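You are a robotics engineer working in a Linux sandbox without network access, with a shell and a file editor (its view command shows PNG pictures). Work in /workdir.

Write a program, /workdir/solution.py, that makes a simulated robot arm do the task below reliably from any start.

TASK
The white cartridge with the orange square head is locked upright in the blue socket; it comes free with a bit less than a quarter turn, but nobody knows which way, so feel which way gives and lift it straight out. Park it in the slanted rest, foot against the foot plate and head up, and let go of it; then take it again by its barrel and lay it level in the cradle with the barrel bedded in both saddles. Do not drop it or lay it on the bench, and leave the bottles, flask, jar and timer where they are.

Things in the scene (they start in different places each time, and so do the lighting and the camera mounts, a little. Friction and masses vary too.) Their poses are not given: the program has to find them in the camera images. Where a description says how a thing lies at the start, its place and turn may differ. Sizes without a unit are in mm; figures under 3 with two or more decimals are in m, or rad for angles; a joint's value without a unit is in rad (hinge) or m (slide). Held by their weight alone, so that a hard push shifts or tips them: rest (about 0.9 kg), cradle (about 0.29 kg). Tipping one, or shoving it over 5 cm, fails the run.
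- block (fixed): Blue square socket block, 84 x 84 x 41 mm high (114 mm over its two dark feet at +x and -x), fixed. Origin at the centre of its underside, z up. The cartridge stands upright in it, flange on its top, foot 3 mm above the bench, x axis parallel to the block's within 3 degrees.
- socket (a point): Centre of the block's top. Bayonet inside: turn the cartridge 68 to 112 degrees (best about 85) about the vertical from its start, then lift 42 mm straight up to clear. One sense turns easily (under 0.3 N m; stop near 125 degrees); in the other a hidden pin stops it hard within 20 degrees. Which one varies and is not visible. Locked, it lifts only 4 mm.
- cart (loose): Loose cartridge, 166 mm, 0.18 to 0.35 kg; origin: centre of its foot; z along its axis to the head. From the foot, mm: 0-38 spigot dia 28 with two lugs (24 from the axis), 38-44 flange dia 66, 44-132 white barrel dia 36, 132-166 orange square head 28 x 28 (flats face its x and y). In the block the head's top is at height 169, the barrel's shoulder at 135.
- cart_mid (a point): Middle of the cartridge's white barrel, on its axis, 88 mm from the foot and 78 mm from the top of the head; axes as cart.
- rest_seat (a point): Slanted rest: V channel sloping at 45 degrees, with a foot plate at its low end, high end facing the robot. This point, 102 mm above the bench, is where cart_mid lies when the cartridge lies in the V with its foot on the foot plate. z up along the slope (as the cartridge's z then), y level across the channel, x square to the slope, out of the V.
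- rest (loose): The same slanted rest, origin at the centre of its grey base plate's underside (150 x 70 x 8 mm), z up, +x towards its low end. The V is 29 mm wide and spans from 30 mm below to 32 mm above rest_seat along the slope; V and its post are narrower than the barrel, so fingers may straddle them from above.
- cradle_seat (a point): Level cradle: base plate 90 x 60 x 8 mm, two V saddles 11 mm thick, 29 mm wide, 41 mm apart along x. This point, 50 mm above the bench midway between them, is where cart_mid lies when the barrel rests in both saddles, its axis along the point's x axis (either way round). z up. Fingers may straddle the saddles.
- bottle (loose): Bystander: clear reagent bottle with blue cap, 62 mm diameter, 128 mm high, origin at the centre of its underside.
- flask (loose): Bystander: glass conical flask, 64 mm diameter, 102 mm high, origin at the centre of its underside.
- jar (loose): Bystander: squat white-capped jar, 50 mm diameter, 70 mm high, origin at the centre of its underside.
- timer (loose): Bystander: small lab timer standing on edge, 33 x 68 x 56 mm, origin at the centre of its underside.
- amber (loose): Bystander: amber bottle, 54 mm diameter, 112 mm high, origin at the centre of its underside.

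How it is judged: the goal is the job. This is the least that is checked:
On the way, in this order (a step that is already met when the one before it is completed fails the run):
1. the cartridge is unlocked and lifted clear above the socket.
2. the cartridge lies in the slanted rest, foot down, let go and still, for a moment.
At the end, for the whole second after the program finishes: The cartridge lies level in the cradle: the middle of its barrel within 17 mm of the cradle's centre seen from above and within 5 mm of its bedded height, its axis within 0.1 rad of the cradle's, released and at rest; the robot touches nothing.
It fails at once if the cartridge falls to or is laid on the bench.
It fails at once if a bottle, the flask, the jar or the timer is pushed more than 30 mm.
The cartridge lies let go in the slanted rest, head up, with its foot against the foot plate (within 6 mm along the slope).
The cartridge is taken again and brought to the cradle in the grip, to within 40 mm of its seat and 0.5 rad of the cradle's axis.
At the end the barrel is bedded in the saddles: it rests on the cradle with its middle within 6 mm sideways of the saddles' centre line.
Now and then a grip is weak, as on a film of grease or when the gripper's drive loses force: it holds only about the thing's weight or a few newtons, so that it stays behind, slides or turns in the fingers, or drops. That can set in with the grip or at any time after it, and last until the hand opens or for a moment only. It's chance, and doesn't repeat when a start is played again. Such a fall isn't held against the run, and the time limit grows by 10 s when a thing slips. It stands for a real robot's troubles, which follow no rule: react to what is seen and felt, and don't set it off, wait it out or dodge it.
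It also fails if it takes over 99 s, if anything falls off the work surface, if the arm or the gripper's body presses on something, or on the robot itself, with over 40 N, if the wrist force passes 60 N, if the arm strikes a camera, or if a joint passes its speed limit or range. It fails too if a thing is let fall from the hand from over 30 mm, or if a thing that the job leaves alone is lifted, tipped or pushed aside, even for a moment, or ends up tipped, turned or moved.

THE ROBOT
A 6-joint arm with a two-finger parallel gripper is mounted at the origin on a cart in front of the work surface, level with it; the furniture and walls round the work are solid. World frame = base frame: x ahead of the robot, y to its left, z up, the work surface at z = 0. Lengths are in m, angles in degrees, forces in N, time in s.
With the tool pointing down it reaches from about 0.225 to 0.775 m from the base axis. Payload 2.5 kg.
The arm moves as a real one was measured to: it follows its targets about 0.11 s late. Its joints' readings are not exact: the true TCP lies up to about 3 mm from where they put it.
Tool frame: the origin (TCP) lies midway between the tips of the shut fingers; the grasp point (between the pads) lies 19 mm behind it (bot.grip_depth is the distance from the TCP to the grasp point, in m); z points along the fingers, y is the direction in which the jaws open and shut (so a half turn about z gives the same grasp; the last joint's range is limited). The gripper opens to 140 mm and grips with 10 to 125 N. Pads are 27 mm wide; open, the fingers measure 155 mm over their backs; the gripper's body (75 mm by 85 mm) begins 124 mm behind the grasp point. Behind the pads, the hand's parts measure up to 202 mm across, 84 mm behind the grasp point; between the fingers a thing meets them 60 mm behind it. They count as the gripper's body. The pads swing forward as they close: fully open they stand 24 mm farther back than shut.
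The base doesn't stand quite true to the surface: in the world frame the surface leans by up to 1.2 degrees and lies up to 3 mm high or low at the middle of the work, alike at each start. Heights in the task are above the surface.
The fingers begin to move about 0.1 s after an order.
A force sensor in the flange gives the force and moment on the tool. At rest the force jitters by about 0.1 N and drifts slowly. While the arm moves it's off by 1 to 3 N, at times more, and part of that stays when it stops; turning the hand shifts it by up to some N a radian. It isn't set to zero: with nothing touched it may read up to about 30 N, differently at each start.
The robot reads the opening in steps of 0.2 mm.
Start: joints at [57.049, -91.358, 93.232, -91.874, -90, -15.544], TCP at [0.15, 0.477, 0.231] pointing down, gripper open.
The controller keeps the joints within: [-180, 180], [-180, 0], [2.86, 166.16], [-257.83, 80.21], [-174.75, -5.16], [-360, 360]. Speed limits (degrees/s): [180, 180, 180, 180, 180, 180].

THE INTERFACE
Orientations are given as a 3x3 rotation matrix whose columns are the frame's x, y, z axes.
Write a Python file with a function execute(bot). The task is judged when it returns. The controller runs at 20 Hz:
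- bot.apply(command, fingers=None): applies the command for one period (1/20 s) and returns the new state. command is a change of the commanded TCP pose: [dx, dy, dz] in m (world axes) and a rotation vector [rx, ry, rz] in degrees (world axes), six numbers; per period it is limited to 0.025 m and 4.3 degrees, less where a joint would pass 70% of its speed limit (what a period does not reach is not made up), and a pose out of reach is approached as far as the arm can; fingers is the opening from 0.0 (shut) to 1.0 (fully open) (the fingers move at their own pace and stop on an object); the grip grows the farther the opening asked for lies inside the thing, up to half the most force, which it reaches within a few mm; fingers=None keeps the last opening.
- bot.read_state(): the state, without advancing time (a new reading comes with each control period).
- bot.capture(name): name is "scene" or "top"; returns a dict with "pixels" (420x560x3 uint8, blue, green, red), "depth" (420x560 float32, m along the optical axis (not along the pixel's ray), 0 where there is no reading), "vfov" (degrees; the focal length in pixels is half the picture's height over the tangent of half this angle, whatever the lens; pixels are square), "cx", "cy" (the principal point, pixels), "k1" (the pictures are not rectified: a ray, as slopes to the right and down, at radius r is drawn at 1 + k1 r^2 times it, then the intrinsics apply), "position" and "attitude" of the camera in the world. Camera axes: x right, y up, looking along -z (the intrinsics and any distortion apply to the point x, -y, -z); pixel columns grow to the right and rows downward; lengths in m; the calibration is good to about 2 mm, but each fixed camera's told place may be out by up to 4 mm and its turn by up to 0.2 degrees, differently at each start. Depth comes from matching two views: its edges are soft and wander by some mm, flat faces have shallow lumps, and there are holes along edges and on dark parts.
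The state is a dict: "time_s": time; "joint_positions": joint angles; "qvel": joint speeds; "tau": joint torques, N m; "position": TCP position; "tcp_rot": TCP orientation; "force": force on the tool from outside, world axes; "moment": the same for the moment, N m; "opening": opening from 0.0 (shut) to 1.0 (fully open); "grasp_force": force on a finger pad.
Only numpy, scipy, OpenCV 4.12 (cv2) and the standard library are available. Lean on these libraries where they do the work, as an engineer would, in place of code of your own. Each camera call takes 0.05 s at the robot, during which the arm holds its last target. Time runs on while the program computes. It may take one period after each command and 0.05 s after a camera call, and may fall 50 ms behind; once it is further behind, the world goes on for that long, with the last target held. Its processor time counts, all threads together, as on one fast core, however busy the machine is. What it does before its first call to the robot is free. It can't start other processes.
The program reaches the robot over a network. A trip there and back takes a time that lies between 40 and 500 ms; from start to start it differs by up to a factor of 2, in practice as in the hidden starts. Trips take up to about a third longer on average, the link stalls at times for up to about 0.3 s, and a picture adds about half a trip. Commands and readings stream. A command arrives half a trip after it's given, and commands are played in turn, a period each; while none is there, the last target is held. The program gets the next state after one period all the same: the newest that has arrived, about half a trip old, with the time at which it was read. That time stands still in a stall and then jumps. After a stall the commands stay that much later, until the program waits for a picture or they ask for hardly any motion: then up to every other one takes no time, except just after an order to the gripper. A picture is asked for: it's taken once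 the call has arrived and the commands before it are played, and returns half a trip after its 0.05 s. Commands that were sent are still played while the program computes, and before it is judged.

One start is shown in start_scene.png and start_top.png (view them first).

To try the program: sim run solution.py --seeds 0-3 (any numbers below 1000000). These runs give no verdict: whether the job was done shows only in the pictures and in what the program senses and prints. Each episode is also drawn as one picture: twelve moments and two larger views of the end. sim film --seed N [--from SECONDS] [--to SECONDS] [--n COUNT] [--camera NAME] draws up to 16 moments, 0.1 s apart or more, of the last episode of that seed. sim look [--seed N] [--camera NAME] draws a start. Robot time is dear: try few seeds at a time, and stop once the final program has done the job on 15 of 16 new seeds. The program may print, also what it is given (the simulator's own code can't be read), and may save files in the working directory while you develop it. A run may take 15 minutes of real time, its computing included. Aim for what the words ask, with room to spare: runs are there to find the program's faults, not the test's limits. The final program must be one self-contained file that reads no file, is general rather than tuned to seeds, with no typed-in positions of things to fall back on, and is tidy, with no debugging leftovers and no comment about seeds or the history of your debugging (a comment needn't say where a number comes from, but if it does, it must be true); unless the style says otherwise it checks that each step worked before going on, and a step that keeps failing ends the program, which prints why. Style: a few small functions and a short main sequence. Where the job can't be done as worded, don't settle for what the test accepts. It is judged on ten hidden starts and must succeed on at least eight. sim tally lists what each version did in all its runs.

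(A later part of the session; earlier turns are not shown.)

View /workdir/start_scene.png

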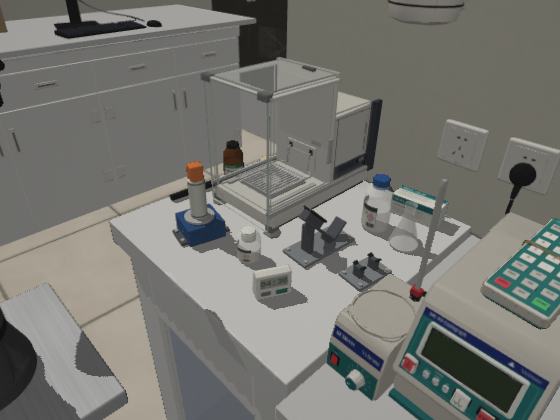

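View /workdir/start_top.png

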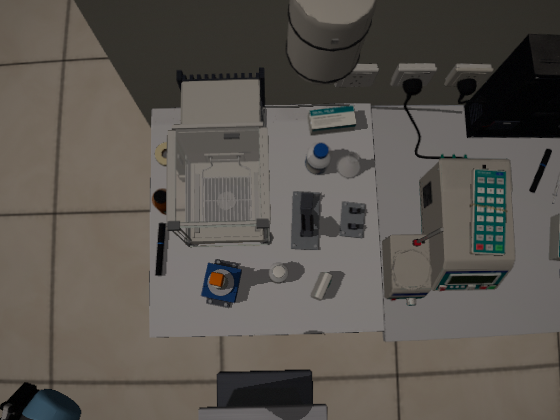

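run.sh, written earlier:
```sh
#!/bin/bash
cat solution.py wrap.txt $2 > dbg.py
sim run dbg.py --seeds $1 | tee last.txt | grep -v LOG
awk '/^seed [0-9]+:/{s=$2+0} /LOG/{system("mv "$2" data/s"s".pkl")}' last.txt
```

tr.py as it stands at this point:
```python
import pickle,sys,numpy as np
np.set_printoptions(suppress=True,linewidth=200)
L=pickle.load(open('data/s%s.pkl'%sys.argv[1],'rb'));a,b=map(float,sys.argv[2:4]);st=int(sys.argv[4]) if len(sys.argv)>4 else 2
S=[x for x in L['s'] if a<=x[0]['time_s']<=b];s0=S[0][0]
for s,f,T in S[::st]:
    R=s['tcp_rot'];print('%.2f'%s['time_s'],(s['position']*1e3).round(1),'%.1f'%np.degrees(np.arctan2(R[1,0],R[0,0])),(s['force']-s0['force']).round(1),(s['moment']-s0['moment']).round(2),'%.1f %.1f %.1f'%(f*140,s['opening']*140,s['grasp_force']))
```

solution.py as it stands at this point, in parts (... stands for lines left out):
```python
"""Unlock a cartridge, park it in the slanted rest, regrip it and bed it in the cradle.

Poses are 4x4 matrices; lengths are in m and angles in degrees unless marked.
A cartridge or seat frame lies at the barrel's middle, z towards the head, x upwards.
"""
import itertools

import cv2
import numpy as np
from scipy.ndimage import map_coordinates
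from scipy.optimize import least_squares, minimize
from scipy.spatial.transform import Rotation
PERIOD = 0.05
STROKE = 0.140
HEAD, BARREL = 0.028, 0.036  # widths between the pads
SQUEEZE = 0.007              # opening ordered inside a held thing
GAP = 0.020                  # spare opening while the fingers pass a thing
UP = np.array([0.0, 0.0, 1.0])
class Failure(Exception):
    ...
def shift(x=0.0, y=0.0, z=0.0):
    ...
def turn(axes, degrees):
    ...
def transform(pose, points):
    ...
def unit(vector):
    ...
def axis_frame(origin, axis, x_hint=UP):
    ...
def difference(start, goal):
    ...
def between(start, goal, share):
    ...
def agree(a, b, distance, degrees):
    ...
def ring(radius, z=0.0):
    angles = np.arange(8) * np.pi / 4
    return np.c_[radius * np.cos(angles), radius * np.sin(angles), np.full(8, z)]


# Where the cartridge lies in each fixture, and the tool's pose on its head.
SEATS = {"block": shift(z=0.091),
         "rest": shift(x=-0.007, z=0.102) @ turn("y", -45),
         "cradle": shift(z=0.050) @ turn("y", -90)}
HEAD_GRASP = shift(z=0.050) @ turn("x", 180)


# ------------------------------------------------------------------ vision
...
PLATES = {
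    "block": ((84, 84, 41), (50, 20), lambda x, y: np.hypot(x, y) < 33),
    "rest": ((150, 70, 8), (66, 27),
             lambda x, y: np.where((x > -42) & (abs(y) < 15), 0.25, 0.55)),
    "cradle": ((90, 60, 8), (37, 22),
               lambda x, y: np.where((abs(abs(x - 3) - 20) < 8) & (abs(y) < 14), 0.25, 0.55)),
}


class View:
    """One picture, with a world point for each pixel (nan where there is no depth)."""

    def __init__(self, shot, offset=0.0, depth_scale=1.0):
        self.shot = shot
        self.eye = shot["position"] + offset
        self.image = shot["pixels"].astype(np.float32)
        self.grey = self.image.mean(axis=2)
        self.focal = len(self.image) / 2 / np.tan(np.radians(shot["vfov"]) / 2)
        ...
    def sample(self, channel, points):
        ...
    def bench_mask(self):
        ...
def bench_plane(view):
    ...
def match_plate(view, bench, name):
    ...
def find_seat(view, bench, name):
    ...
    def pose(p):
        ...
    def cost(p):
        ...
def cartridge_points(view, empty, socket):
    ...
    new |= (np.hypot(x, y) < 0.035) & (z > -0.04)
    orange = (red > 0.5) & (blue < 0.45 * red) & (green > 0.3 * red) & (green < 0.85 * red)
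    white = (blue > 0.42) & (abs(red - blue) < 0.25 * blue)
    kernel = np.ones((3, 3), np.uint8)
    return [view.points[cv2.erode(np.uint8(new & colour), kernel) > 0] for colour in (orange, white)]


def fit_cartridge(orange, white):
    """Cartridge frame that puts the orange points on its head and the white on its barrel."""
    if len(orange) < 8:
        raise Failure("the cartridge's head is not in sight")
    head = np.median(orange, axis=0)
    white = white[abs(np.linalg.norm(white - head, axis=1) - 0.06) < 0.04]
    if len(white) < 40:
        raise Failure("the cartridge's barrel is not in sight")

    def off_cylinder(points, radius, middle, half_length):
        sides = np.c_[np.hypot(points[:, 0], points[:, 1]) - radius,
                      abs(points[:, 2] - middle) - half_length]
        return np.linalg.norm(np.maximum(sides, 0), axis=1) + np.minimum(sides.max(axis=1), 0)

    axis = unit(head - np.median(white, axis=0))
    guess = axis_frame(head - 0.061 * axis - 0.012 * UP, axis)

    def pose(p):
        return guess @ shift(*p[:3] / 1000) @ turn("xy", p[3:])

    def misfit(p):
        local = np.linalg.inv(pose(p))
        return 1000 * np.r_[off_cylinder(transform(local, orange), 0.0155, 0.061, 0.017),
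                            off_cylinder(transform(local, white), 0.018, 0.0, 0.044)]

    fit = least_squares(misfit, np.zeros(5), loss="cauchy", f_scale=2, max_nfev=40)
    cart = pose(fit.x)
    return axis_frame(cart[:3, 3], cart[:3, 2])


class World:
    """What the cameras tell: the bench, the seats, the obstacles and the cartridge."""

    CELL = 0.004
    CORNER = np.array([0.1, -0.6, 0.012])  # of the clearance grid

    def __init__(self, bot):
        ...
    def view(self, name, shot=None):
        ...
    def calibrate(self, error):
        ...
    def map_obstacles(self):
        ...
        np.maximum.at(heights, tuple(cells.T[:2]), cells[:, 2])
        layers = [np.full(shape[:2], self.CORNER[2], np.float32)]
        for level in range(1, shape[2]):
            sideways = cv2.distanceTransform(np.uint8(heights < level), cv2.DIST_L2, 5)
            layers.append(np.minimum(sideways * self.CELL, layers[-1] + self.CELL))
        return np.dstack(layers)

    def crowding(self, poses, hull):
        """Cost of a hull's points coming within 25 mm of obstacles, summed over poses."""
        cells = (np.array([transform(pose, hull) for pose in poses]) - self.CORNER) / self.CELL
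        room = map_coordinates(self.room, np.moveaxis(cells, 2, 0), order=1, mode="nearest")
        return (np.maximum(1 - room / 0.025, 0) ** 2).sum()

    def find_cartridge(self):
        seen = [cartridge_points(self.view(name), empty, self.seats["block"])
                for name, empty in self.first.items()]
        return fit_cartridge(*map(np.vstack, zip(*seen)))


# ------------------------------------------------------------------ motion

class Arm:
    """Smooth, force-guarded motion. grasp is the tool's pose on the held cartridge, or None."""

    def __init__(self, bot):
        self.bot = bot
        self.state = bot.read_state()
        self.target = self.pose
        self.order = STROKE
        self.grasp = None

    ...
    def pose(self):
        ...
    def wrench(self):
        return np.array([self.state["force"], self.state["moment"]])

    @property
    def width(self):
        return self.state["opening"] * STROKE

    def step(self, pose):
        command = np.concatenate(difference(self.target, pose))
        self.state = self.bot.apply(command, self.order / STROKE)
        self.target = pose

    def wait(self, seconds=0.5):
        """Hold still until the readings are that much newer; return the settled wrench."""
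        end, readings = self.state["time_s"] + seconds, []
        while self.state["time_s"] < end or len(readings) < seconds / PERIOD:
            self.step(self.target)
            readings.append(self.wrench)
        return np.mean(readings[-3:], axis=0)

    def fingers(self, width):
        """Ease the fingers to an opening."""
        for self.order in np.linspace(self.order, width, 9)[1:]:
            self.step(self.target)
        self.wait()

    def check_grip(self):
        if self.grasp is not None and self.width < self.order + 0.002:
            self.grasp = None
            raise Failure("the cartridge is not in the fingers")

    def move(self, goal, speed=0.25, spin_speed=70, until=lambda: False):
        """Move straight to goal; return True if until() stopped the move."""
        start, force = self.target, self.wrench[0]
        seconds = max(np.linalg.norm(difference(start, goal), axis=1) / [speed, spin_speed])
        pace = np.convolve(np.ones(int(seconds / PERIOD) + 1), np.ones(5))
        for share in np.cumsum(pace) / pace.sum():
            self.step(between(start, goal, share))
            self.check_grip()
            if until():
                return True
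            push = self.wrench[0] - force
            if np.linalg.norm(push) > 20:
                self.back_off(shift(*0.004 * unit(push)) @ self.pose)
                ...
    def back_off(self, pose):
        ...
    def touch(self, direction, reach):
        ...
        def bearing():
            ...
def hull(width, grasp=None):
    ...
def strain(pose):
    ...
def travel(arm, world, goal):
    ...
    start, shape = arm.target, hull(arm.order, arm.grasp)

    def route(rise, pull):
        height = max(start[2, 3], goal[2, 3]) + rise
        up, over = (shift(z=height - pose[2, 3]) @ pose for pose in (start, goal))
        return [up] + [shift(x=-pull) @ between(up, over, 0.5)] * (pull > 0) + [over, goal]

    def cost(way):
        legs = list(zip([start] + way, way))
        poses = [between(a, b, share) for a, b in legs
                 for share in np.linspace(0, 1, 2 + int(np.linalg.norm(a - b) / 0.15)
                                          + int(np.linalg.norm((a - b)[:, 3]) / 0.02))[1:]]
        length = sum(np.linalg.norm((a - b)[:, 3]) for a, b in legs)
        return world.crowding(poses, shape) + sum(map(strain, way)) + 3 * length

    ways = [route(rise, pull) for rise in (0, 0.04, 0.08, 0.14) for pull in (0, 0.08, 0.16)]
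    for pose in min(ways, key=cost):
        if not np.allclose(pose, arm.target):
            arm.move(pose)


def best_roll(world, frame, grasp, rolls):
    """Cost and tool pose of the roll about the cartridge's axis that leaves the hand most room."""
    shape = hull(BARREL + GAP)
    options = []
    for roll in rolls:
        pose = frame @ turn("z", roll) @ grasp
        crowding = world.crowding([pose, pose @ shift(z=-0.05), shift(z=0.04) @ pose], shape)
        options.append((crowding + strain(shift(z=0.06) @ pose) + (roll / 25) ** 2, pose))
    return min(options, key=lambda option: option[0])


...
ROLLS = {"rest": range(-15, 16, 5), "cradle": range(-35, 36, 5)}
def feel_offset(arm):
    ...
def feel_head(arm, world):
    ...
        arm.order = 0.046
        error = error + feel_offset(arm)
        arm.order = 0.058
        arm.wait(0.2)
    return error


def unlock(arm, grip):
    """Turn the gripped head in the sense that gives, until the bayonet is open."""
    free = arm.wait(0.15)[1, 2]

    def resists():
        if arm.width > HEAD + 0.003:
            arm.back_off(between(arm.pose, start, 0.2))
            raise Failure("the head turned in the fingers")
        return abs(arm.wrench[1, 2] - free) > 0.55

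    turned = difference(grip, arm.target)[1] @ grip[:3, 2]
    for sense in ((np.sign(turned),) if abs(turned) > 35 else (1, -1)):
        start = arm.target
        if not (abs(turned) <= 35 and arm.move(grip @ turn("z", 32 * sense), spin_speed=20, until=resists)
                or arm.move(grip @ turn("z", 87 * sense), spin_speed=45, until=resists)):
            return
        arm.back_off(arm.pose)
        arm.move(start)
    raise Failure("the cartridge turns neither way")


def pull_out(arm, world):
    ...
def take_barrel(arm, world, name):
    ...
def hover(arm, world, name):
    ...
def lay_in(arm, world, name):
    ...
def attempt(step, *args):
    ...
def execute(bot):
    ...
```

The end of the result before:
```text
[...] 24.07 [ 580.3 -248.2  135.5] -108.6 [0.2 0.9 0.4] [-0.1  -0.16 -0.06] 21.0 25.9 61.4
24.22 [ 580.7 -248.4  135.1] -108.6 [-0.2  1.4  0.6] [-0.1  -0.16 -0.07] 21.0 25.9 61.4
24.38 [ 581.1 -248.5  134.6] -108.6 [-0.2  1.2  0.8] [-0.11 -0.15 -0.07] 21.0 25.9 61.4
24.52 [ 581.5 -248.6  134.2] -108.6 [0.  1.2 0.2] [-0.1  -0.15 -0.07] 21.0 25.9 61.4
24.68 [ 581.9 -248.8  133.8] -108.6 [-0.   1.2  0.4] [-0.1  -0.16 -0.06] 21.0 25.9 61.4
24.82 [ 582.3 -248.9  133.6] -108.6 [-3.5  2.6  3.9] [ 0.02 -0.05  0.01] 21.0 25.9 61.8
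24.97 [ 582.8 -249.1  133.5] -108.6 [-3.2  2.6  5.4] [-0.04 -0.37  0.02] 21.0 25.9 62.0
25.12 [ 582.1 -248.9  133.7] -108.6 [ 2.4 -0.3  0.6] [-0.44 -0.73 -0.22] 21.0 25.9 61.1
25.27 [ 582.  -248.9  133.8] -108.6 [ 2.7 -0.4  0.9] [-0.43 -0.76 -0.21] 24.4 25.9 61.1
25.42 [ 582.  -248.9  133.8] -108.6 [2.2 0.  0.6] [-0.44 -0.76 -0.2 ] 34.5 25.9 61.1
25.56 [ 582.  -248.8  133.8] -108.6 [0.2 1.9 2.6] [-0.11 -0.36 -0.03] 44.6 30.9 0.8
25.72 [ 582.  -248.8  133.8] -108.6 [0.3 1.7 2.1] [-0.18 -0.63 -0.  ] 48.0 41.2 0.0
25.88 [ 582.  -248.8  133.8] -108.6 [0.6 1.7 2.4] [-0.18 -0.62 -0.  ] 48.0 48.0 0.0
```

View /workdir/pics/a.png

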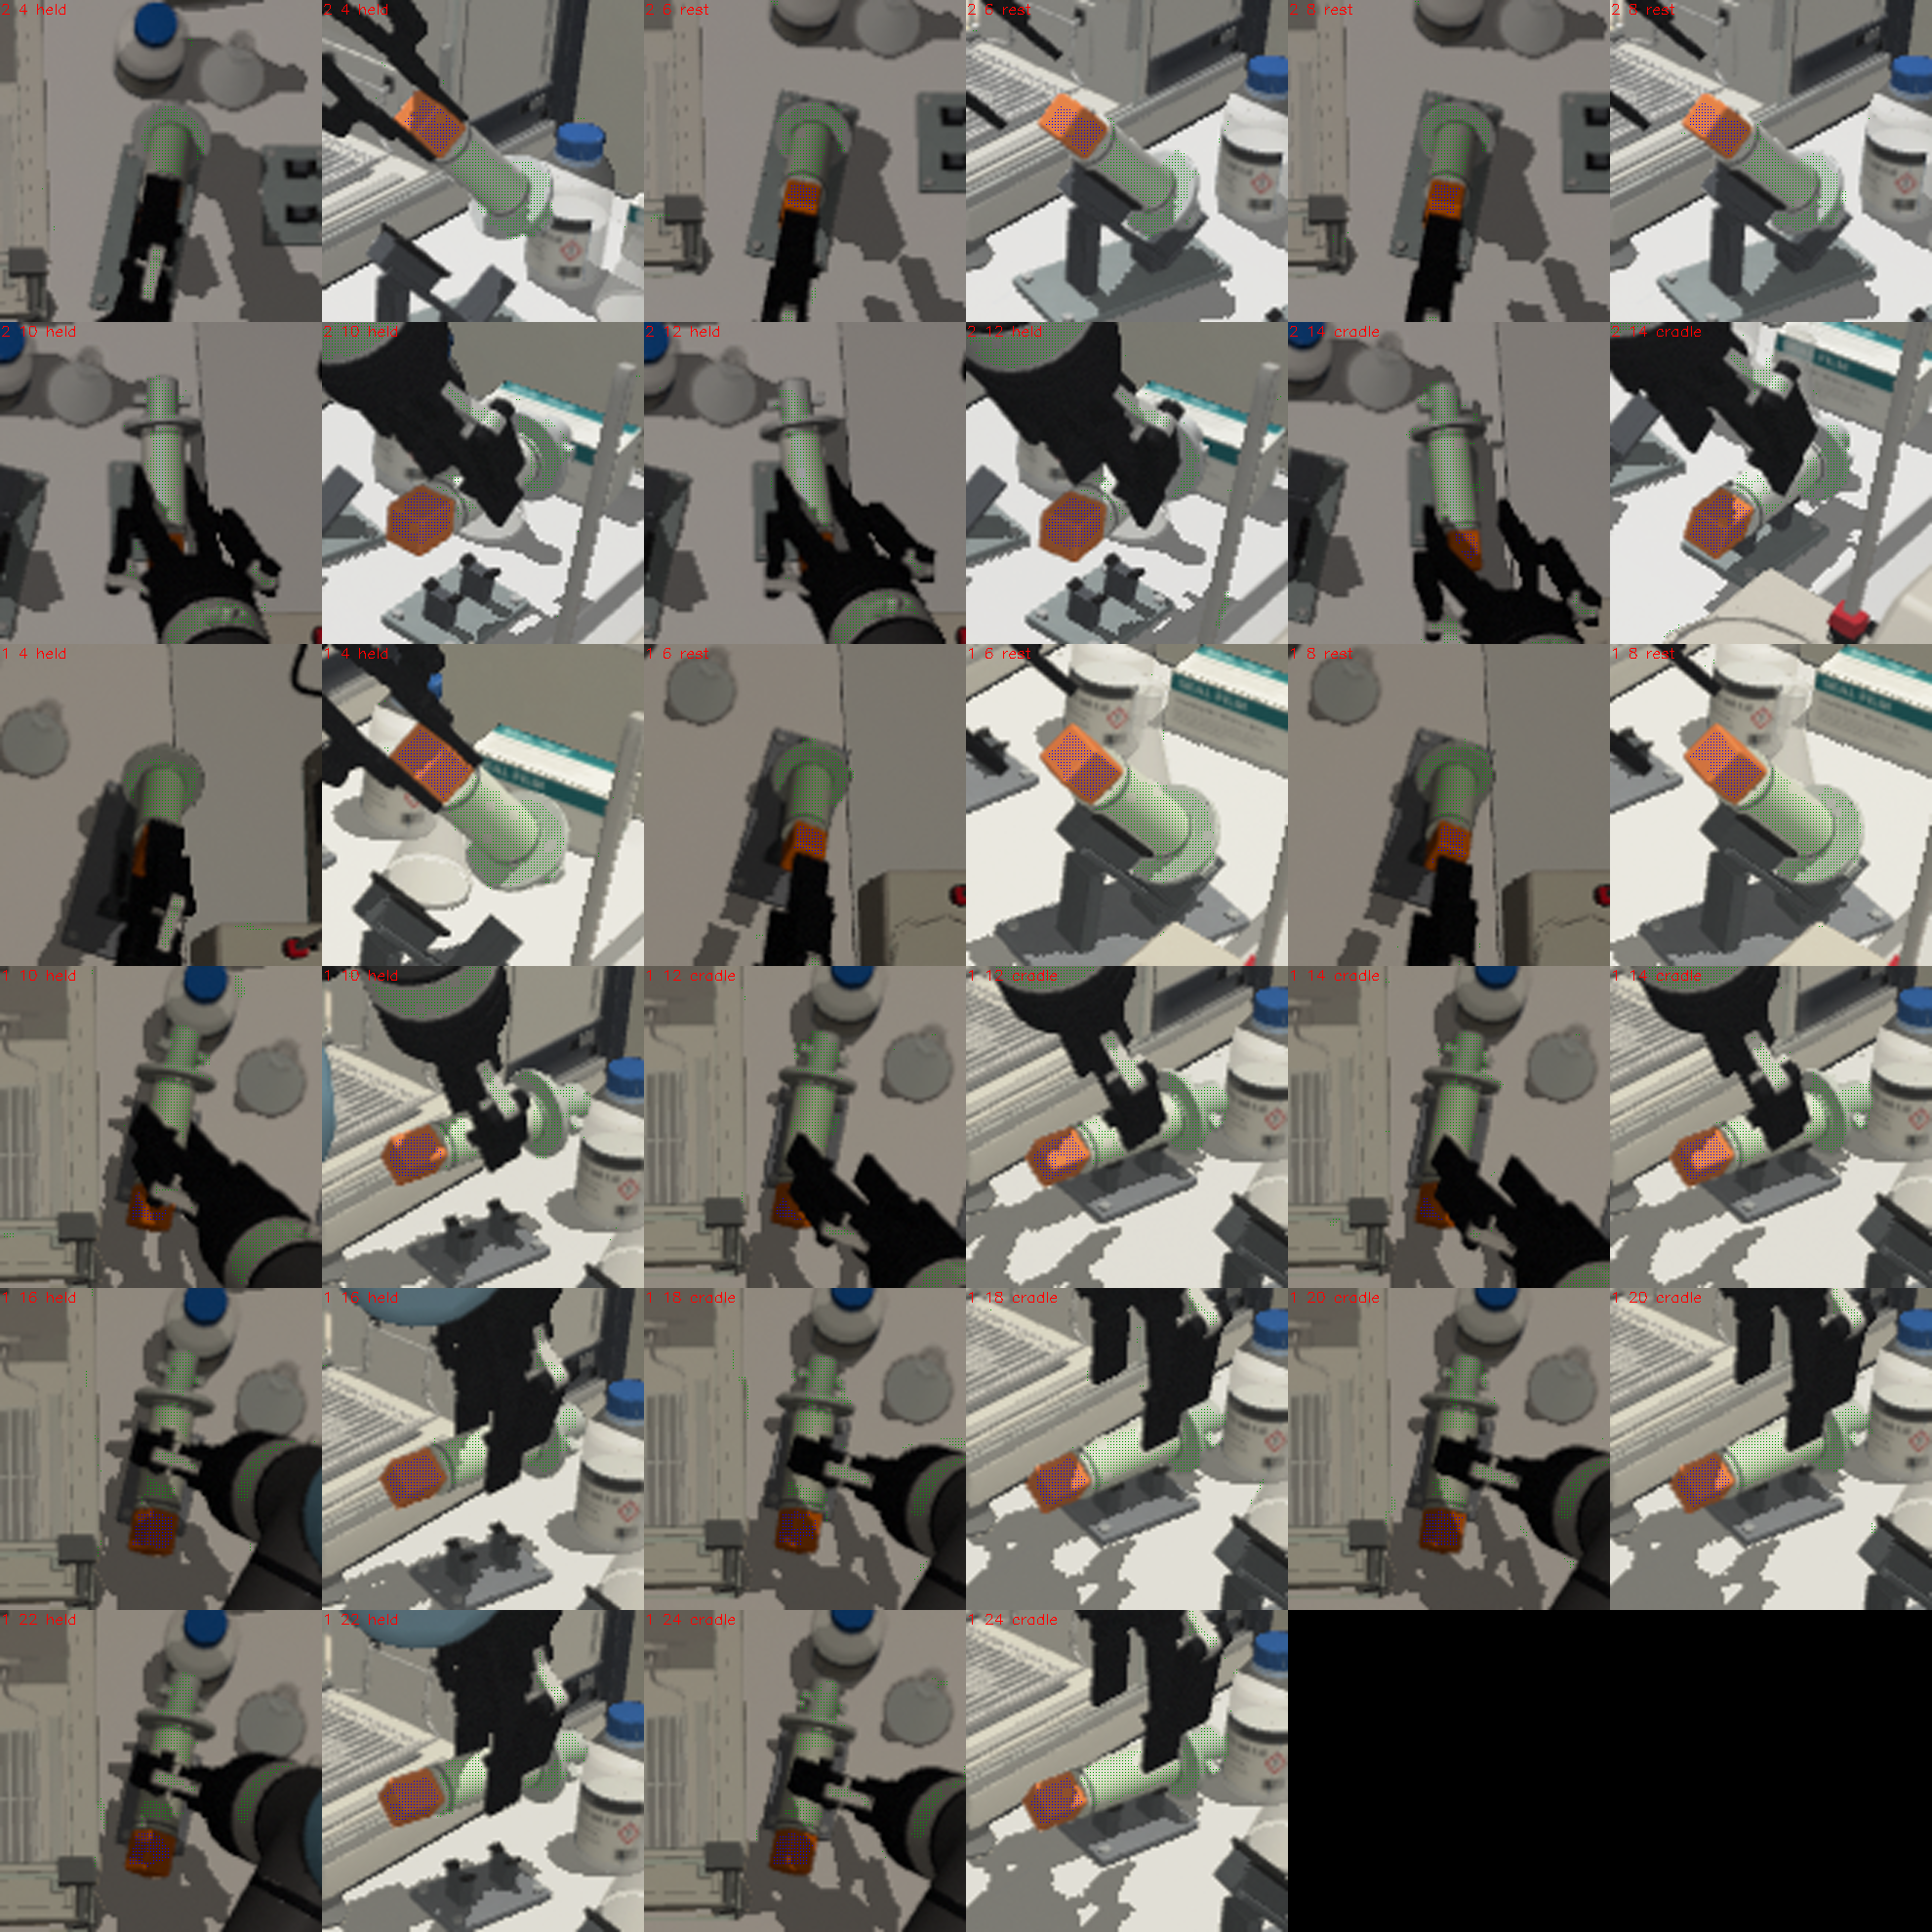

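```bash
cd /workdir; python3 - <<'E'
s=open('solution.py').read()
a=s.index('def fit_cartridge');b=s.index('class World')
s=s[:a]+'''def off_cylinder(points, radius, low, high):
    """Signed distance of points from a cylinder about the z axis."""
    sides = np.c_[np.hypot(points[:, 0], points[:, 1]) - radius,
                  np.maximum(low - points[:, 2], points[:, 2] - high)]
    return np.linalg.norm(np.maximum(sides, 0), axis=1) + np.minimum(sides.max(axis=1), 0)


def fit_cartridge(orange, white):
    """Cartridge frame that puts the orange points on its head and the white on its body."""
    if len(orange) < 8:
        raise Failure("the cartridge's head is not in sight")
    head = np.median(orange, axis=0)
    reach = np.linalg.norm(white - head, axis=1)
    white = white[(reach > 0.02) & (reach < 0.165)]
    if len(white) < 40:
        raise Failure("the cartridge's barrel is not in sight")
    rays = white - head
    down_axis = max(map(unit, rays[::10]), key=lambda d: np.sum(
        (np.linalg.norm(np.cross(rays, d), axis=1) < 0.02) & (abs(rays @ d - 0.06) < 0.045)))
    guess = axis_frame(head + 0.061 * down_axis - 0.010 * UP, -down_axis)

    def pose(p):
        return guess @ shift(*p[:3] / 1000) @ turn("xy", p[3:])

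    def misfit(p):
        on_head, on_body = (1000 * transform(np.linalg.inv(pose(p)), part) for part in (orange, white))
        return np.r_[off_cylinder(on_head, *HEAD_SHAPE),
                     np.min([off_cylinder(on_body, *part) for part in BODY_SHAPE], axis=0)]

    cart = pose(least_squares(misfit, np.zeros(5), loss="cauchy", f_scale=3, max_nfev=40).x)
    return axis_frame(cart[:3, 3], cart[:3, 2])


'''+s[b:]
s=s.replace('''

class View:''','''# The cartridge as cylinders, in mm: radius and span along the axis.
HEAD_SHAPE = (15.5, 44, 78)
BODY_SHAPE = [(18, -44, 44), (33, -50, -44), (14, -88, -50)]


class View:''').replace('x=-0.007, z=0.102','x=-0.0055, z=0.102')
open('solution.py','w').write(s)
E
cat > ev.py <<'E'
import sys,pickle,numpy as np,cv2
from solution import *
np.set_printoptions(suppress=True)
def rel(a,b):
    r=np.linalg.inv(b)@a; return np.r_[r[:3,3]*1e3,np.degrees(np.arcsin(r[:2,2]))]
A=[]
for sd in sys.argv[1:]:
    L=pickle.load(open('data/s%s.pkl'%sd,'rb'));w=World.__new__(World);vars(w).update(L['w']);R=[]
    w.offset['scene']=np.zeros(3)
    for cal in (0,1):
      if cal:
        e=w.first['scene'];c=fit_cartridge(*cartridge_points(e,e,w.seats['block']));print(sd,'cal',rel(c,w.seats['block']).round(1))
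        w.offset['scene']=(w.seats['block']-c)[:3,3]*[1,1,0]
      w.first={n:w.view(n,c) for n,c in L['c'][:2]}
      R.append([rel(fit_cartridge(*map(np.vstack,zip(*[cartridge_points(w.view(cn,c),w.first[cn],w.seats['block']) for cn,c in L['c'][k-2:k]]))),ref) for k,n,ref,got in L['looks']])
    for l,a,b in zip(L['looks'],*R): print(l[:2],a.round(1),b.round(1));A.append(np.r_[a,b])
print(np.sqrt((np.array(A)**2).mean(0)).round(1))
E
python3 ev.py 0 1 2
```

```text
0 cal [-1.8  1.7  9.  -4.  -0.6]
(4, 'held') [-0.8  1.2 -0.9 -0.1  1. ] [-0.2 -0.5 -1.5 -0.4  0.8]
(6, 'rest') [ 0.8  0.8 -2.4 -2.4 -0.4] [ 1.5 -0.9 -3.  -2.5 -0.8]
(8, 'rest') [ 0.8  0.8 -2.4 -2.  -0.3] [ 1.5 -1.  -3.2 -1.8 -0.6]
(10, 'held') [-0.4  1.   1.1  2.7 -0.1] [-0.4 -0.9  0.1  2.5 -0.5]
(12, 'cradle') [-0.8  0.9 -1.1  1.1  2.1] [-0.7 -0.7 -2.1  1.   1.7]
1 cal [ 2.9  2.3 -1.3  0.3 -0.4]
(4, 'held') [-3.7  3.9 -0.6 -0.4 -0.1] [-3.8  0.5 -0.6  0.3 -0.4]
(6, 'rest') [ 1.3  2.2 -2.4 -1.5 -0.2] [ 1.6 -1.1 -2.1 -1.3 -0.6]
(8, 'rest') [ 1.6  2.3 -1.9 -0.9 -0.4] [ 1.9 -1.  -1.4 -0.8 -0.8]
(10, 'held') [-1.3  0.1  0.1  0.   1.5] [-0.2 -2.2  2.1 -0.1  0.1]
(12, 'cradle') [-0.1  1.  -1.2  0.6  0.7] [-0.  -1.9 -0.3  0.3  0.2]
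(14, 'cradle') [-1.3  0.7 -0.7  0.7  0.7] [-1.1 -1.8  0.7  0.4 -0.1]
(16, 'held') [-1.8  0.4  2.1  0.9 -0.8] [-0.4 -2.3  3.4  1.  -1.1]
(18, 'cradle') [-0.3  1.3  2.  -1.3 -2.2] [ 0.1 -1.7  2.8 -1.5 -2.3]
(20, 'cradle') [-1.1  0.8  1.1 -1.1 -2.3] [-1.  -2.2  2.  -1.3 -2.5]
(22, 'held') [-2.2  0.7  1.5  0.4  0.3] [-1.  -2.1  2.5  0.8  0.6]
(24, 'cradle') [-0.3  1.9  1.6  0.2  1.3] [-0.2 -1.5  2.5  0.1  0.9]
2 cal [-5.   3.  -0.  -2.4  0. ]
(4, 'held') [-2.7  1.3  0.7 -0.2  1. ] [-1.3 -2.  -1.8 -0.8  0.6]
(6, 'rest') [-2.1  4.3  1.8  0.1  1.5] [-1.3  0.8 -0.2 -1.   1.1]
(8, 'rest') [-2.9  4.4  2.1  0.9  1.7] [-2.   0.1 -0.5  0.1  2.4]
(10, 'held') [ 2.3  2.7 -0.1 -0.5  2.8] [ 2.2 -0.  -3.5 -0.5  1.2]
(12, 'held') [-1.8  2.9 -0.2  0.2 -3.8] [-2.1  1.6 -3.   0.6 -6.3]
(14, 'cradle') [-0.6  0.3  0.4  1.8 -3.4] [-0.6 -2.4 -2.5  1.9 -4.1]
[1.7 2.1 1.5 1.2 1.7 1.4 1.5 2.2 1.2 2. ]
```

```bash
cd /workdir; python3 - <<'E'
s=open('solution.py').read()
def rep(a,b):
    global s
    assert s.count(a)==1,a
    s=s.replace(a,b)
def cut(a,b,new):
    global s
    i=s.index(a);j=s.index(b,i) if b else len(s)
    s=s[:i]+new+s[j:]
cut('    def crowding','    def find_cartridge','''    def crowding(self, poses, hull):
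        """Cost of a hull's points coming near obstacles or the bench, summed over poses."""
        points = np.vstack([transform(pose, hull) for pose in poses])
        room = map_coordinates(self.room, (points - self.CORNER).T / self.CELL, order=1, mode="nearest")
        height = (points - self.bench[:3, 3]) @ self.bench[:3, 2]
        return (np.maximum([1 - room / 0.025, 2 - room / 0.004, 2 - height / 0.003], 0) ** 2).sum()

    def refresh(self):
        """Find the loose fixtures again, where they are in plain view."""
        top = self.view("top")
        for name in ("rest", "cradle"):
            seat = find_seat(top, self.bench, name)
            if seat is not None and agree(seat, self.seats[name], 0.06, 60):
                self.seats[name] = seat

''')
rep('''        self.target = self.pose
        self.order''','''        self.home = self.target = self.pose
        self.order''')
rep('''    def step(self, pose):''','''    @property
    def weak(self):
        return self.state["grasp_force"] < 35

    def step(self, pose):''')
cut('    def fingers','    def check_grip','''    def fingers(self, width):
        """Ease the fingers to an opening."""
        for order in np.linspace(self.order, width, 9)[1:]:
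            self.order = order
            self.step(self.target)
        self.wait()

    def close(self, width, grasp):
        self.fingers(width - SQUEEZE)
        self.grasp = grasp
        self.check_grip()

    def release(self):
        """Open the fingers and draw them back."""
        self.grasp = None
        self.fingers(self.order + SQUEEZE + GAP)
        self.move(self.target @ shift(z=-0.09), 0.12)

''')
rep('''            raise Failure("the cartridge is not in the fingers")''','''            raise Failure("the cartridge is not in the fingers")''')
cut('    def touch','def hull','''    def arrive(self):
        """Let the arm catch up with its target, and make up what the controller cut short."""
        goal = self.target
        for _ in range(30):
            if (np.linalg.norm(difference(self.pose, goal), axis=1) < [0.001, 0.3]).all():
                return
            self.step(goal)
        self.target = self.pose
        self.move(goal, 0.05, 20)

    def touch(self, step):
        """Creep by step; stop and return True where the held cartridge bears on something."""
        free, direction = self.wait()[0], unit(step)
        loads = [0.0]

        def bearing():
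            loads.append((free - self.wrench[0]) @ direction)
            return min(loads[-2:]) > 1.5

        touched = self.move(shift(*step) @ self.target, 0.004, until=bearing)
        if touched:
            self.back_off(shift(*-0.0004 * direction) @ self.pose)
        return touched


''')
cut('    def cost(way)','def best_roll','''    def cost(way):
        poses, length = [], 0.0
        for a, b in zip([start] + way, way):
            distance, angle = np.linalg.norm(difference(a, b), axis=1)
            count = int(distance / 0.02 + angle / 10) + 1
            poses += [between(a, b, (i + 1) / count) for i in range(count)]
            length += distance
        return world.crowding(poses, shape) + sum(map(strain, way)) + 3 * length

    ways = [route(rise, pull) for rise in (0, 0.04, 0.08, 0.14) for pull in (0, 0.08, 0.16)]
    for pose in min(ways, key=cost):
        if not np.allclose(pose, arm.target):
            arm.move(pose)
    arm.arrive()


''')
cut('def unlock',None,'''def unlock(arm, world):
    """Grip the head and turn it in the sense that gives, until the bayonet is open."""
    grip = world.seats["block"] @ HEAD_GRASP
    arm.move(grip, 0.06)
    arm.close(HEAD, HEAD_GRASP)
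    free = arm.wrench[1, 2]

    def resists():
        return abs(arm.wrench[1, 2] - free) > 0.55 or arm.width > HEAD + 0.0015

    for sense in (1, -1):
        if not (arm.move(grip @ turn("z", 32 * sense), spin_speed=20, until=resists)
                or arm.move(grip @ turn("z", 87 * sense), spin_speed=40, until=resists)):
            return
        arm.back_off(shift(*difference(arm.pose, grip)[0]) @ arm.pose)
        arm.move(grip)
        arm.wait(0.3)
    arm.release()
    raise Failure("the cartridge turns neither way")


def locate(arm, world):
    """Frame of the free cartridge; unless it lies in a seat, look with the arm out of the way."""
    with contextlib.suppress(Failure):
        cart = world.find_cartridge()
        for seat in world.seats.values():
            if agree(cart, seat, 0.010, 7):
                return seat
    travel(arm, world, arm.home)
    world.refresh()
    cart = world.find_cartridge()
    for _ in range(10):
        before, cart = cart, world.find_cartridge()
        if agree(before, cart, 0.003, 3):
            return cart
    raise Failure("the cartridge keeps rolling")


def plan_grasp(arm, world, cart, name):
    """Tool pose, width and grasp: by the head if upright, else by the barrel to suit a seat."""
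    if cart[2, 2] > 0.95:
        upright = axis_frame(cart[:3, 3], cart[:3, 2], world.seats["block"][:3, 1])
        pose, width, grasp = upright @ HEAD_GRASP, HEAD, HEAD_GRASP
    else:
        options = []
        for lean in range(0, 51, 5):  # of the hand, from square to the barrel towards the head
            grasp = turn("y", -90 - lean) @ shift(z=0.012)
            here, pose = best_roll(world, cart, grasp, ROLLS["rest"])
            there, _ = best_roll(world, world.seats[name], grasp, ROLLS[name])
            options.append((here + there + ((lean - 40) / 20) ** 2, pose, BARREL, grasp))
        _, pose, width, grasp = min(options, key=lambda option: option[0])
    flip = min((np.eye(4), turn("z", 180)), key=lambda half: abs(
        arm.state["joint_positions"][5] - difference(arm.target, pose @ half)[1][2]))
    return pose @ flip, width, grasp @ flip


def lift(arm, step):
    """Lift the cartridge off its support; set it back and let go if the grip turns out weak."""
    start = arm.target
    for share, speed in ((0.15, 0.012), (1, 0.05)):
        if arm.weak or arm.move(shift(*share * step) @ start, speed, until=lambda: arm.weak):
            if arm.move(start, 0.015, until=lambda: not arm.weak):
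                arm.touch(difference(arm.target, start)[0] - 0.001 * UP)
            arm.release()
            raise Failure("the grip is weak")


def pick_up(arm, world, name):
    """Grip the cartridge, unless it is gripped already, and lift it clear."""
    if arm.grasp is None:
        pose, width, grasp = plan_grasp(arm, world, locate(arm, world), name)
        arm.order = width + GAP
        travel(arm, world, pose @ shift(z=-0.10))
        arm.move(pose @ shift(z=-0.04), 0.12)
        arm.move(pose, 0.05)
        arm.close(width, grasp)
    cart = arm.target @ np.linalg.inv(arm.grasp)
    if cart[2, 2] > 0.95:
        lift(arm, 0.060 * cart[:3, 2])
    else:
        lift(arm, 0.025 * axis_frame(cart[:3, 3], cart[:3, 2])[:3, 0] + 0.035 * UP)


def hover(arm, world, name):
    """Bring the cartridge over a seat, allowing for any slip; return the tool's seated pose."""
    seat = world.seats[name]
    for _ in range(3):
        goal = best_roll(world, seat, arm.grasp, ROLLS[name])[1]
        travel(arm, world, shift(*0.05 * seat[:3, 0] + 0.01 * UP) @ goal)
        expected = np.linalg.inv(arm.grasp)
        seen = np.linalg.inv(arm.target) @ world.find_cartridge()
        seen[1] = 0  # the pads leave it no play along the jaws
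        seen = axis_frame(seen[:3, 3], seen[:3, 2], expected[:3, 0])
        if agree(seen, expected, 0.006, 5):
            return goal
        arm.grasp = np.linalg.inv(seen)
    raise Failure("the cartridge keeps slipping in the fingers")


def lay_in(arm, world, name):
    """Lay the cartridge in the rest or the cradle, let go and check that it lies there."""
    if arm.grasp is None:
        pick_up(arm, world, name)
    if abs(arm.grasp[0, 1]) < 0.5 and arm.order < HEAD:
        # One pad goes under the head, so that the leaning cartridge cannot pivot between the pads.
        side = (arm.target @ np.linalg.inv(arm.grasp))[1, 0]
        arm.grasp = turn("z", np.copysign(90, side)) @ arm.grasp
    seat = world.seats[name]
    out, along = seat[:3, 0], seat[:3, 2]
    goal = hover(arm, world, name)
    gaps = [0.009 * out, 0.006 * along] if name == "rest" else [0.009 * out]
    arm.move(shift(*sum(gaps)) @ goal, 0.05)
    for gap in gaps:
        arm.touch(-gap - 0.007 * unit(gap))
    if not agree(world.find_cartridge(), seat, 0.011, 8):
        arm.move(shift(*0.03 * out) @ arm.target, 0.05)
        raise Failure(f"the cartridge did not settle into the {name}")
    arm.release()
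    if not agree(world.find_cartridge(), seat, 0.009, 5.5):
        raise Failure(f"the cartridge does not lie true in the {name}")


def attempt(step, *args):
    """Run a step until it works; the fourth failure ends the job."""
    for _ in range(3):
        try:
            return step(*args)
        except Failure as why:
            print(f"Trying again: {why}.")
    return step(*args)


def execute(bot):
    cv2.setNumThreads(1)
    try:
        arm, world = Arm(bot), World(bot)
        world.calibrate(feel_head(arm, world))
        attempt(unlock, arm, world)
        attempt(pick_up, arm, world, "rest")
        attempt(lay_in, arm, world, "rest")
        attempt(lay_in, arm, world, "cradle")
        print("Done: the cartridge lies in the cradle.")
    except Failure as why:
        print(f"Stopped: {why}.")
''')
rep('import itertools','import contextlib')
open('solution.py','w').write(s)
w=open('wrap.txt').read()
w=w.replace("'pull_out',lambda r,*a:say('out')","'unlock',lambda r,*a:say('unlocked')").replace("'take_barrel'","'pick_up'").replace("say('touch',","say('touch',r,")
w=w.replace("        w=G.get('w')","""        w=G.get('w')
        S=[x for x in LOG['s']];wk=[(x[0]['time_s'],x[0]['grasp_force']) for x,y in zip(S[9:],S) if x[1]==y[1] and x[1]<.21 and x[0]['grasp_force']<45]
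        if wk: print('low pad force %.1f..%.1f s, median %.1f N'%(wk[0][0],wk[-1][0],np.median([k[1] for k in wk])))
        v=max(S,key=lambda x:abs(x[0]['qvel']).max())[0];print('fastest',round(v['time_s'],1),v['qvel'].round())""")
open('wrap.txt','w').write(w)
E
./run.sh 3-8
```

```text
seed 3: ran (45.53 s, 0.42 s of it while the program computed)
  peaks (forces smoothed over 0.04 s; joint_speed as a share of its limit): {'wrist_N': 6.59, 'joint_speed': 0.59}
  printed:
      0.7 {'block': ([0.433, 0.104], 4), 'rest': ([0.645, -0.132], -7), 'cradle': ([0.619, -0.279], -16)}
      9.0 felt [0.9 2.3 0. ]
     13.6 unlocked
     15.8 took; toolz [-0.  0. -1.]
     19.8 look held [-3.8  2.9  1.9] mm [-0.3  0.5] deg
     24.0 touch True [0.8 0.  5.9] mm [ 0. -0.] deg toolz [ 0.7  -0.08 -0.71]
     26.5 touch True [ 0.6 -0.1 -0.2] mm [0.1 0. ] deg toolz [ 0.7  -0.08 -0.71]
     26.9 look held [-3.1  2.7  3.3] mm [-0.4 -0.1] deg
     29.3 look rest [-2.6  2.7  2.1] mm [-0.8  0.9] deg
     29.7 look rest [-2.2  2.8  2.6] mm [-0.8 -0.5] deg
     36.8 took; toolz [-0.18  0.02 -0.98]
     38.7 look held [-4.  -0.1  4.4] mm [1.3 1.6] deg
     41.3 touch True [7.4 0.1 0.2] mm [0. 0.] deg toolz [ 0.53 -0.22 -0.82]
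     41.8 look held [-6.9  0.4  4.9] mm [2.6 1.6] deg
     44.2 look cradle [-1.5  0.8  6.6] mm [-0.8  0.9] deg
    Done: the cartridge lies in the cradle.
    fastest 37.6 [ -31.  -24.   69. -106.   25.  -12.]
seed 4: ran (49.58 s, 0.6 s of it while the program computed)
  peaks (forces smoothed over 0.04 s; joint_speed as a share of its limit): {'wrist_N': 9.65, 'joint_speed': 0.54}
  printed:
      0.7 {'block': ([0.43, 0.149], -24), 'rest': ([0.629, -0.108], -19), 'cradle': ([0.621, -0.238], -8)}
      8.5 felt [ 5.2 -0.1 -0. ]
     14.9 unlocked
     17.1 took; toolz [-0.01  0.01 -1.  ]
     21.1 look held [-1.6 -2.   3.6] mm [-1.7  0.5] deg
     25.2 touch True [1.3 0.  5.9] mm [ 0. -0.] deg toolz [ 0.66 -0.23 -0.71]
     27.6 touch True [1.  0.1 0.2] mm [ 0.1 -0. ] deg toolz [ 0.66 -0.23 -0.71]
     28.1 look held [-3.2 -1.7  3.7] mm [0.4 0.3] deg
     30.4 look rest [-1.6 -0.4  2.3] mm [0.3 1.1] deg
     30.8 look rest [-2.8 -0.2  2.8] mm [-0.7  1.5] deg
     39.1 took; toolz [-0.07  0.1  -0.99]
     41.3 look held [-1.8  1.6  4.3] mm [ 0.7 -2.5] deg
     45.4 touch True [ 1.3 -0.1  0.1] mm [0. 0.] deg toolz [ 0.63 -0.08 -0.77]
     45.8 look held [-2.1  0.2  2.1] mm [0.5 1. ] deg
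     48.2 look cradle [-1.6 -0.4  3.6] mm [0.6 0.9] deg
    Done: the cartridge lies in the cradle.
    fastest 40.1 [-34. -19.  63. -98.  36. -41.]
seed 5: ran (53.78 s, 0.39 s of it while the program computed)
  peaks (forces smoothed over 0.04 s; joint_speed as a share of its limit): {'wrist_N': 10.16, 'joint_speed': 0.38}
  printed:
      0.8 {'block': ([0.46, 0.09], -12), 'rest': ([0.599, -0.139], -7), 'cradle': ([0.658, -0.242], -3)}
      9.4 felt [ 2.3 -0.5 -0. ]
     19.2 FAIL unlock the cartridge turns neither way
    Trying again: the cartridge turns neither way.
     30.5 FAIL unlock the cartridge turns neither way
    Trying again: the cartridge turns neither way.
     41.4 FAIL unlock the cartridge turns neither way
    Trying again: the cartridge turns neither way.
     52.3 FAIL unlock the cartridge turns neither way
    Stopped: the cartridge turns neither way.
    fastest 7.2 [-0.  0. -0. -0.  0. 69.]
seed 6: ran (46.48 s, 0.32 s of it while the program computed)
  peaks (forces smoothed over 0.04 s; joint_speed as a share of its limit): {'wrist_N': 11.69, 'joint_speed': 0.61}
  printed:
      0.5 {'block': ([0.461, 0.13], -7), 'rest': ([0.623, -0.115], -4), 'cradle': ([0.629, -0.249], -18)}
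      9.1 felt [1.1 1.8 0. ]
     13.7 unlocked
     15.9 took; toolz [-0.01  0.   -1.  ]
     19.9 look held [2.8 1.1 0.6] mm [0.9 0.5] deg
     24.7 touch True [-1.6  0.   5.9] mm [ 0. -0.] deg toolz [ 0.7  -0.04 -0.71]
     26.7 touch True [-1.9 -0.1  2.1] mm [0.1 0. ] deg toolz [ 0.7  -0.04 -0.71]
     27.1 look held [1.6 0.9 0.4] mm [0.9 1.1] deg
     29.3 look rest [-1.6 -0.9  2.3] mm [ 0.1 -0.5] deg
     29.6 look rest [-3.3 -0.6  1.3] mm [-0.9 -0.2] deg
     36.4 took; toolz [-0.09  0.08 -0.99]
     38.4 look held [-1.8  1.5  1.9] mm [ 1.1 -0.1] deg
     42.4 touch True [ 1.9 -0.   0.2] mm [0. 0.] deg toolz [ 0.6  -0.2  -0.77]
     42.8 look held [-1.9  1.1  1.5] mm [1.6 0.6] deg
     45.1 look cradle [-1.2 -0.1  1.7] mm [0.8 1.2] deg
    Done: the cartridge lies in the cradle.
    fastest 37.4 [ -25.  -12.   60. -109.   21.    2.]
seed 7: ran (24.38 s, 0.33 s of it while the program computed)
  peaks (forces smoothed over 0.04 s; joint_speed as a share of its limit): {'wrist_N': 13.31, 'joint_speed': 0.38}
  printed:
      0.6 {'block': ([0.442, 0.116], -15), 'rest': ([0.648, -0.27], -9), 'cradle': ([0.645, -0.098], -9)}
      9.2 felt [-0.2 -0.1 -0. ]
     16.0 unlocked
     18.2 took; toolz [-0.    0.01 -1.  ]
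     22.0 FAIL find_cartridge the cartridge's head is not in sight
     22.0 FAIL lay_in the cartridge's head is not in sight
    Trying again: the cartridge's head is not in sight.
     22.4 FAIL find_cartridge the cartridge's head is not in sight
     22.4 FAIL lay_in the cartridge's head is not in sight
    Trying again: the cartridge's head is not in sight.
     22.7 FAIL find_cartridge the cartridge's head is not in sight
     22.7 FAIL lay_in the cartridge's head is not in sight
    Trying again: the cartridge's head is not in sight.
     23.0 FAIL find_cartridge the cartridge's head is not in sight
     23.0 FAIL lay_in the cartridge's head is not in sight
    Stopped: the cartridge's head is not in sight.
    fastest 6.6 [ 0. -0.  0.  0. -0. 69.]
seed 8: ran (51.52 s, 0.75 s of it while the program computed)
  peaks (forces smoothed over 0.04 s; joint_speed as a share of its limit): {'wrist_N': 21.89, 'joint_speed': 0.61}
  printed:
      0.8 {'block': ([0.421, 0.161], 17), 'rest': ([0.63, -0.111], -9), 'cradle': ([0.64, -0.233], -14)}
      9.3 felt [ 0.7  0.2 -0. ]
     16.0 unlocked
     18.2 took; toolz [-0.    0.01 -1.  ]
     21.2 FAIL lay_in the hand or the cartridge ran into something
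    Trying again: the hand or the cartridge ran into something.
     23.9 look held [-2.  -1.7  0.4] mm [0.  1.5] deg
     28.0 touch True [1.8 0.  5.9] mm [ 0. -0.] deg toolz [ 0.69 -0.11 -0.71]
     30.6 touch True [ 1.6  0.1 -0.7] mm [ 0. -0.] deg toolz [ 0.69 -0.11 -0.71]
     30.9 look held [-0.2 -0.3  0. ] mm [-0.7  1. ] deg
     33.2 look rest [-0.3  0.3 -2. ] mm [-0.   0.4] deg
     33.5 look rest [-1.  -1.  -2.7] mm [-0.8  1. ] deg
     40.8 took; toolz [-0.06  0.15 -0.99]
     42.8 look held [-0.2 -1.3  0.3] mm [0.7 1.9] deg
     47.6 touch True [-1.5  0.1  0.1] mm [ 0. -0.] deg toolz [ 0.62 -0.15 -0.77]
     47.9 look held [ 0.8 -0.5 -2.2] mm [0.2 0.9] deg
     50.2 look cradle [-1.2  0.2 -0.8] mm [0.5 0.2] deg
    Done: the cartridge lies in the cradle.
    fastest 41.7 [ -23.  -16.   63. -108.   19.  -15.]
seed 3 drawn, picture: /workdir/pics/film_23_3.png
seed 4 drawn, picture: /workdir/pics/film_23_4.png
seed 5 drawn, picture: /workdir/pics/film_23_5.png
seed 6 drawn, picture: /workdir/pics/film_23_6.png
seed 7 drawn, picture: /workdir/pics/film_23_7.png
seed 8 drawn, picture: /workdir/pics/film_23_8.png
6 run
```

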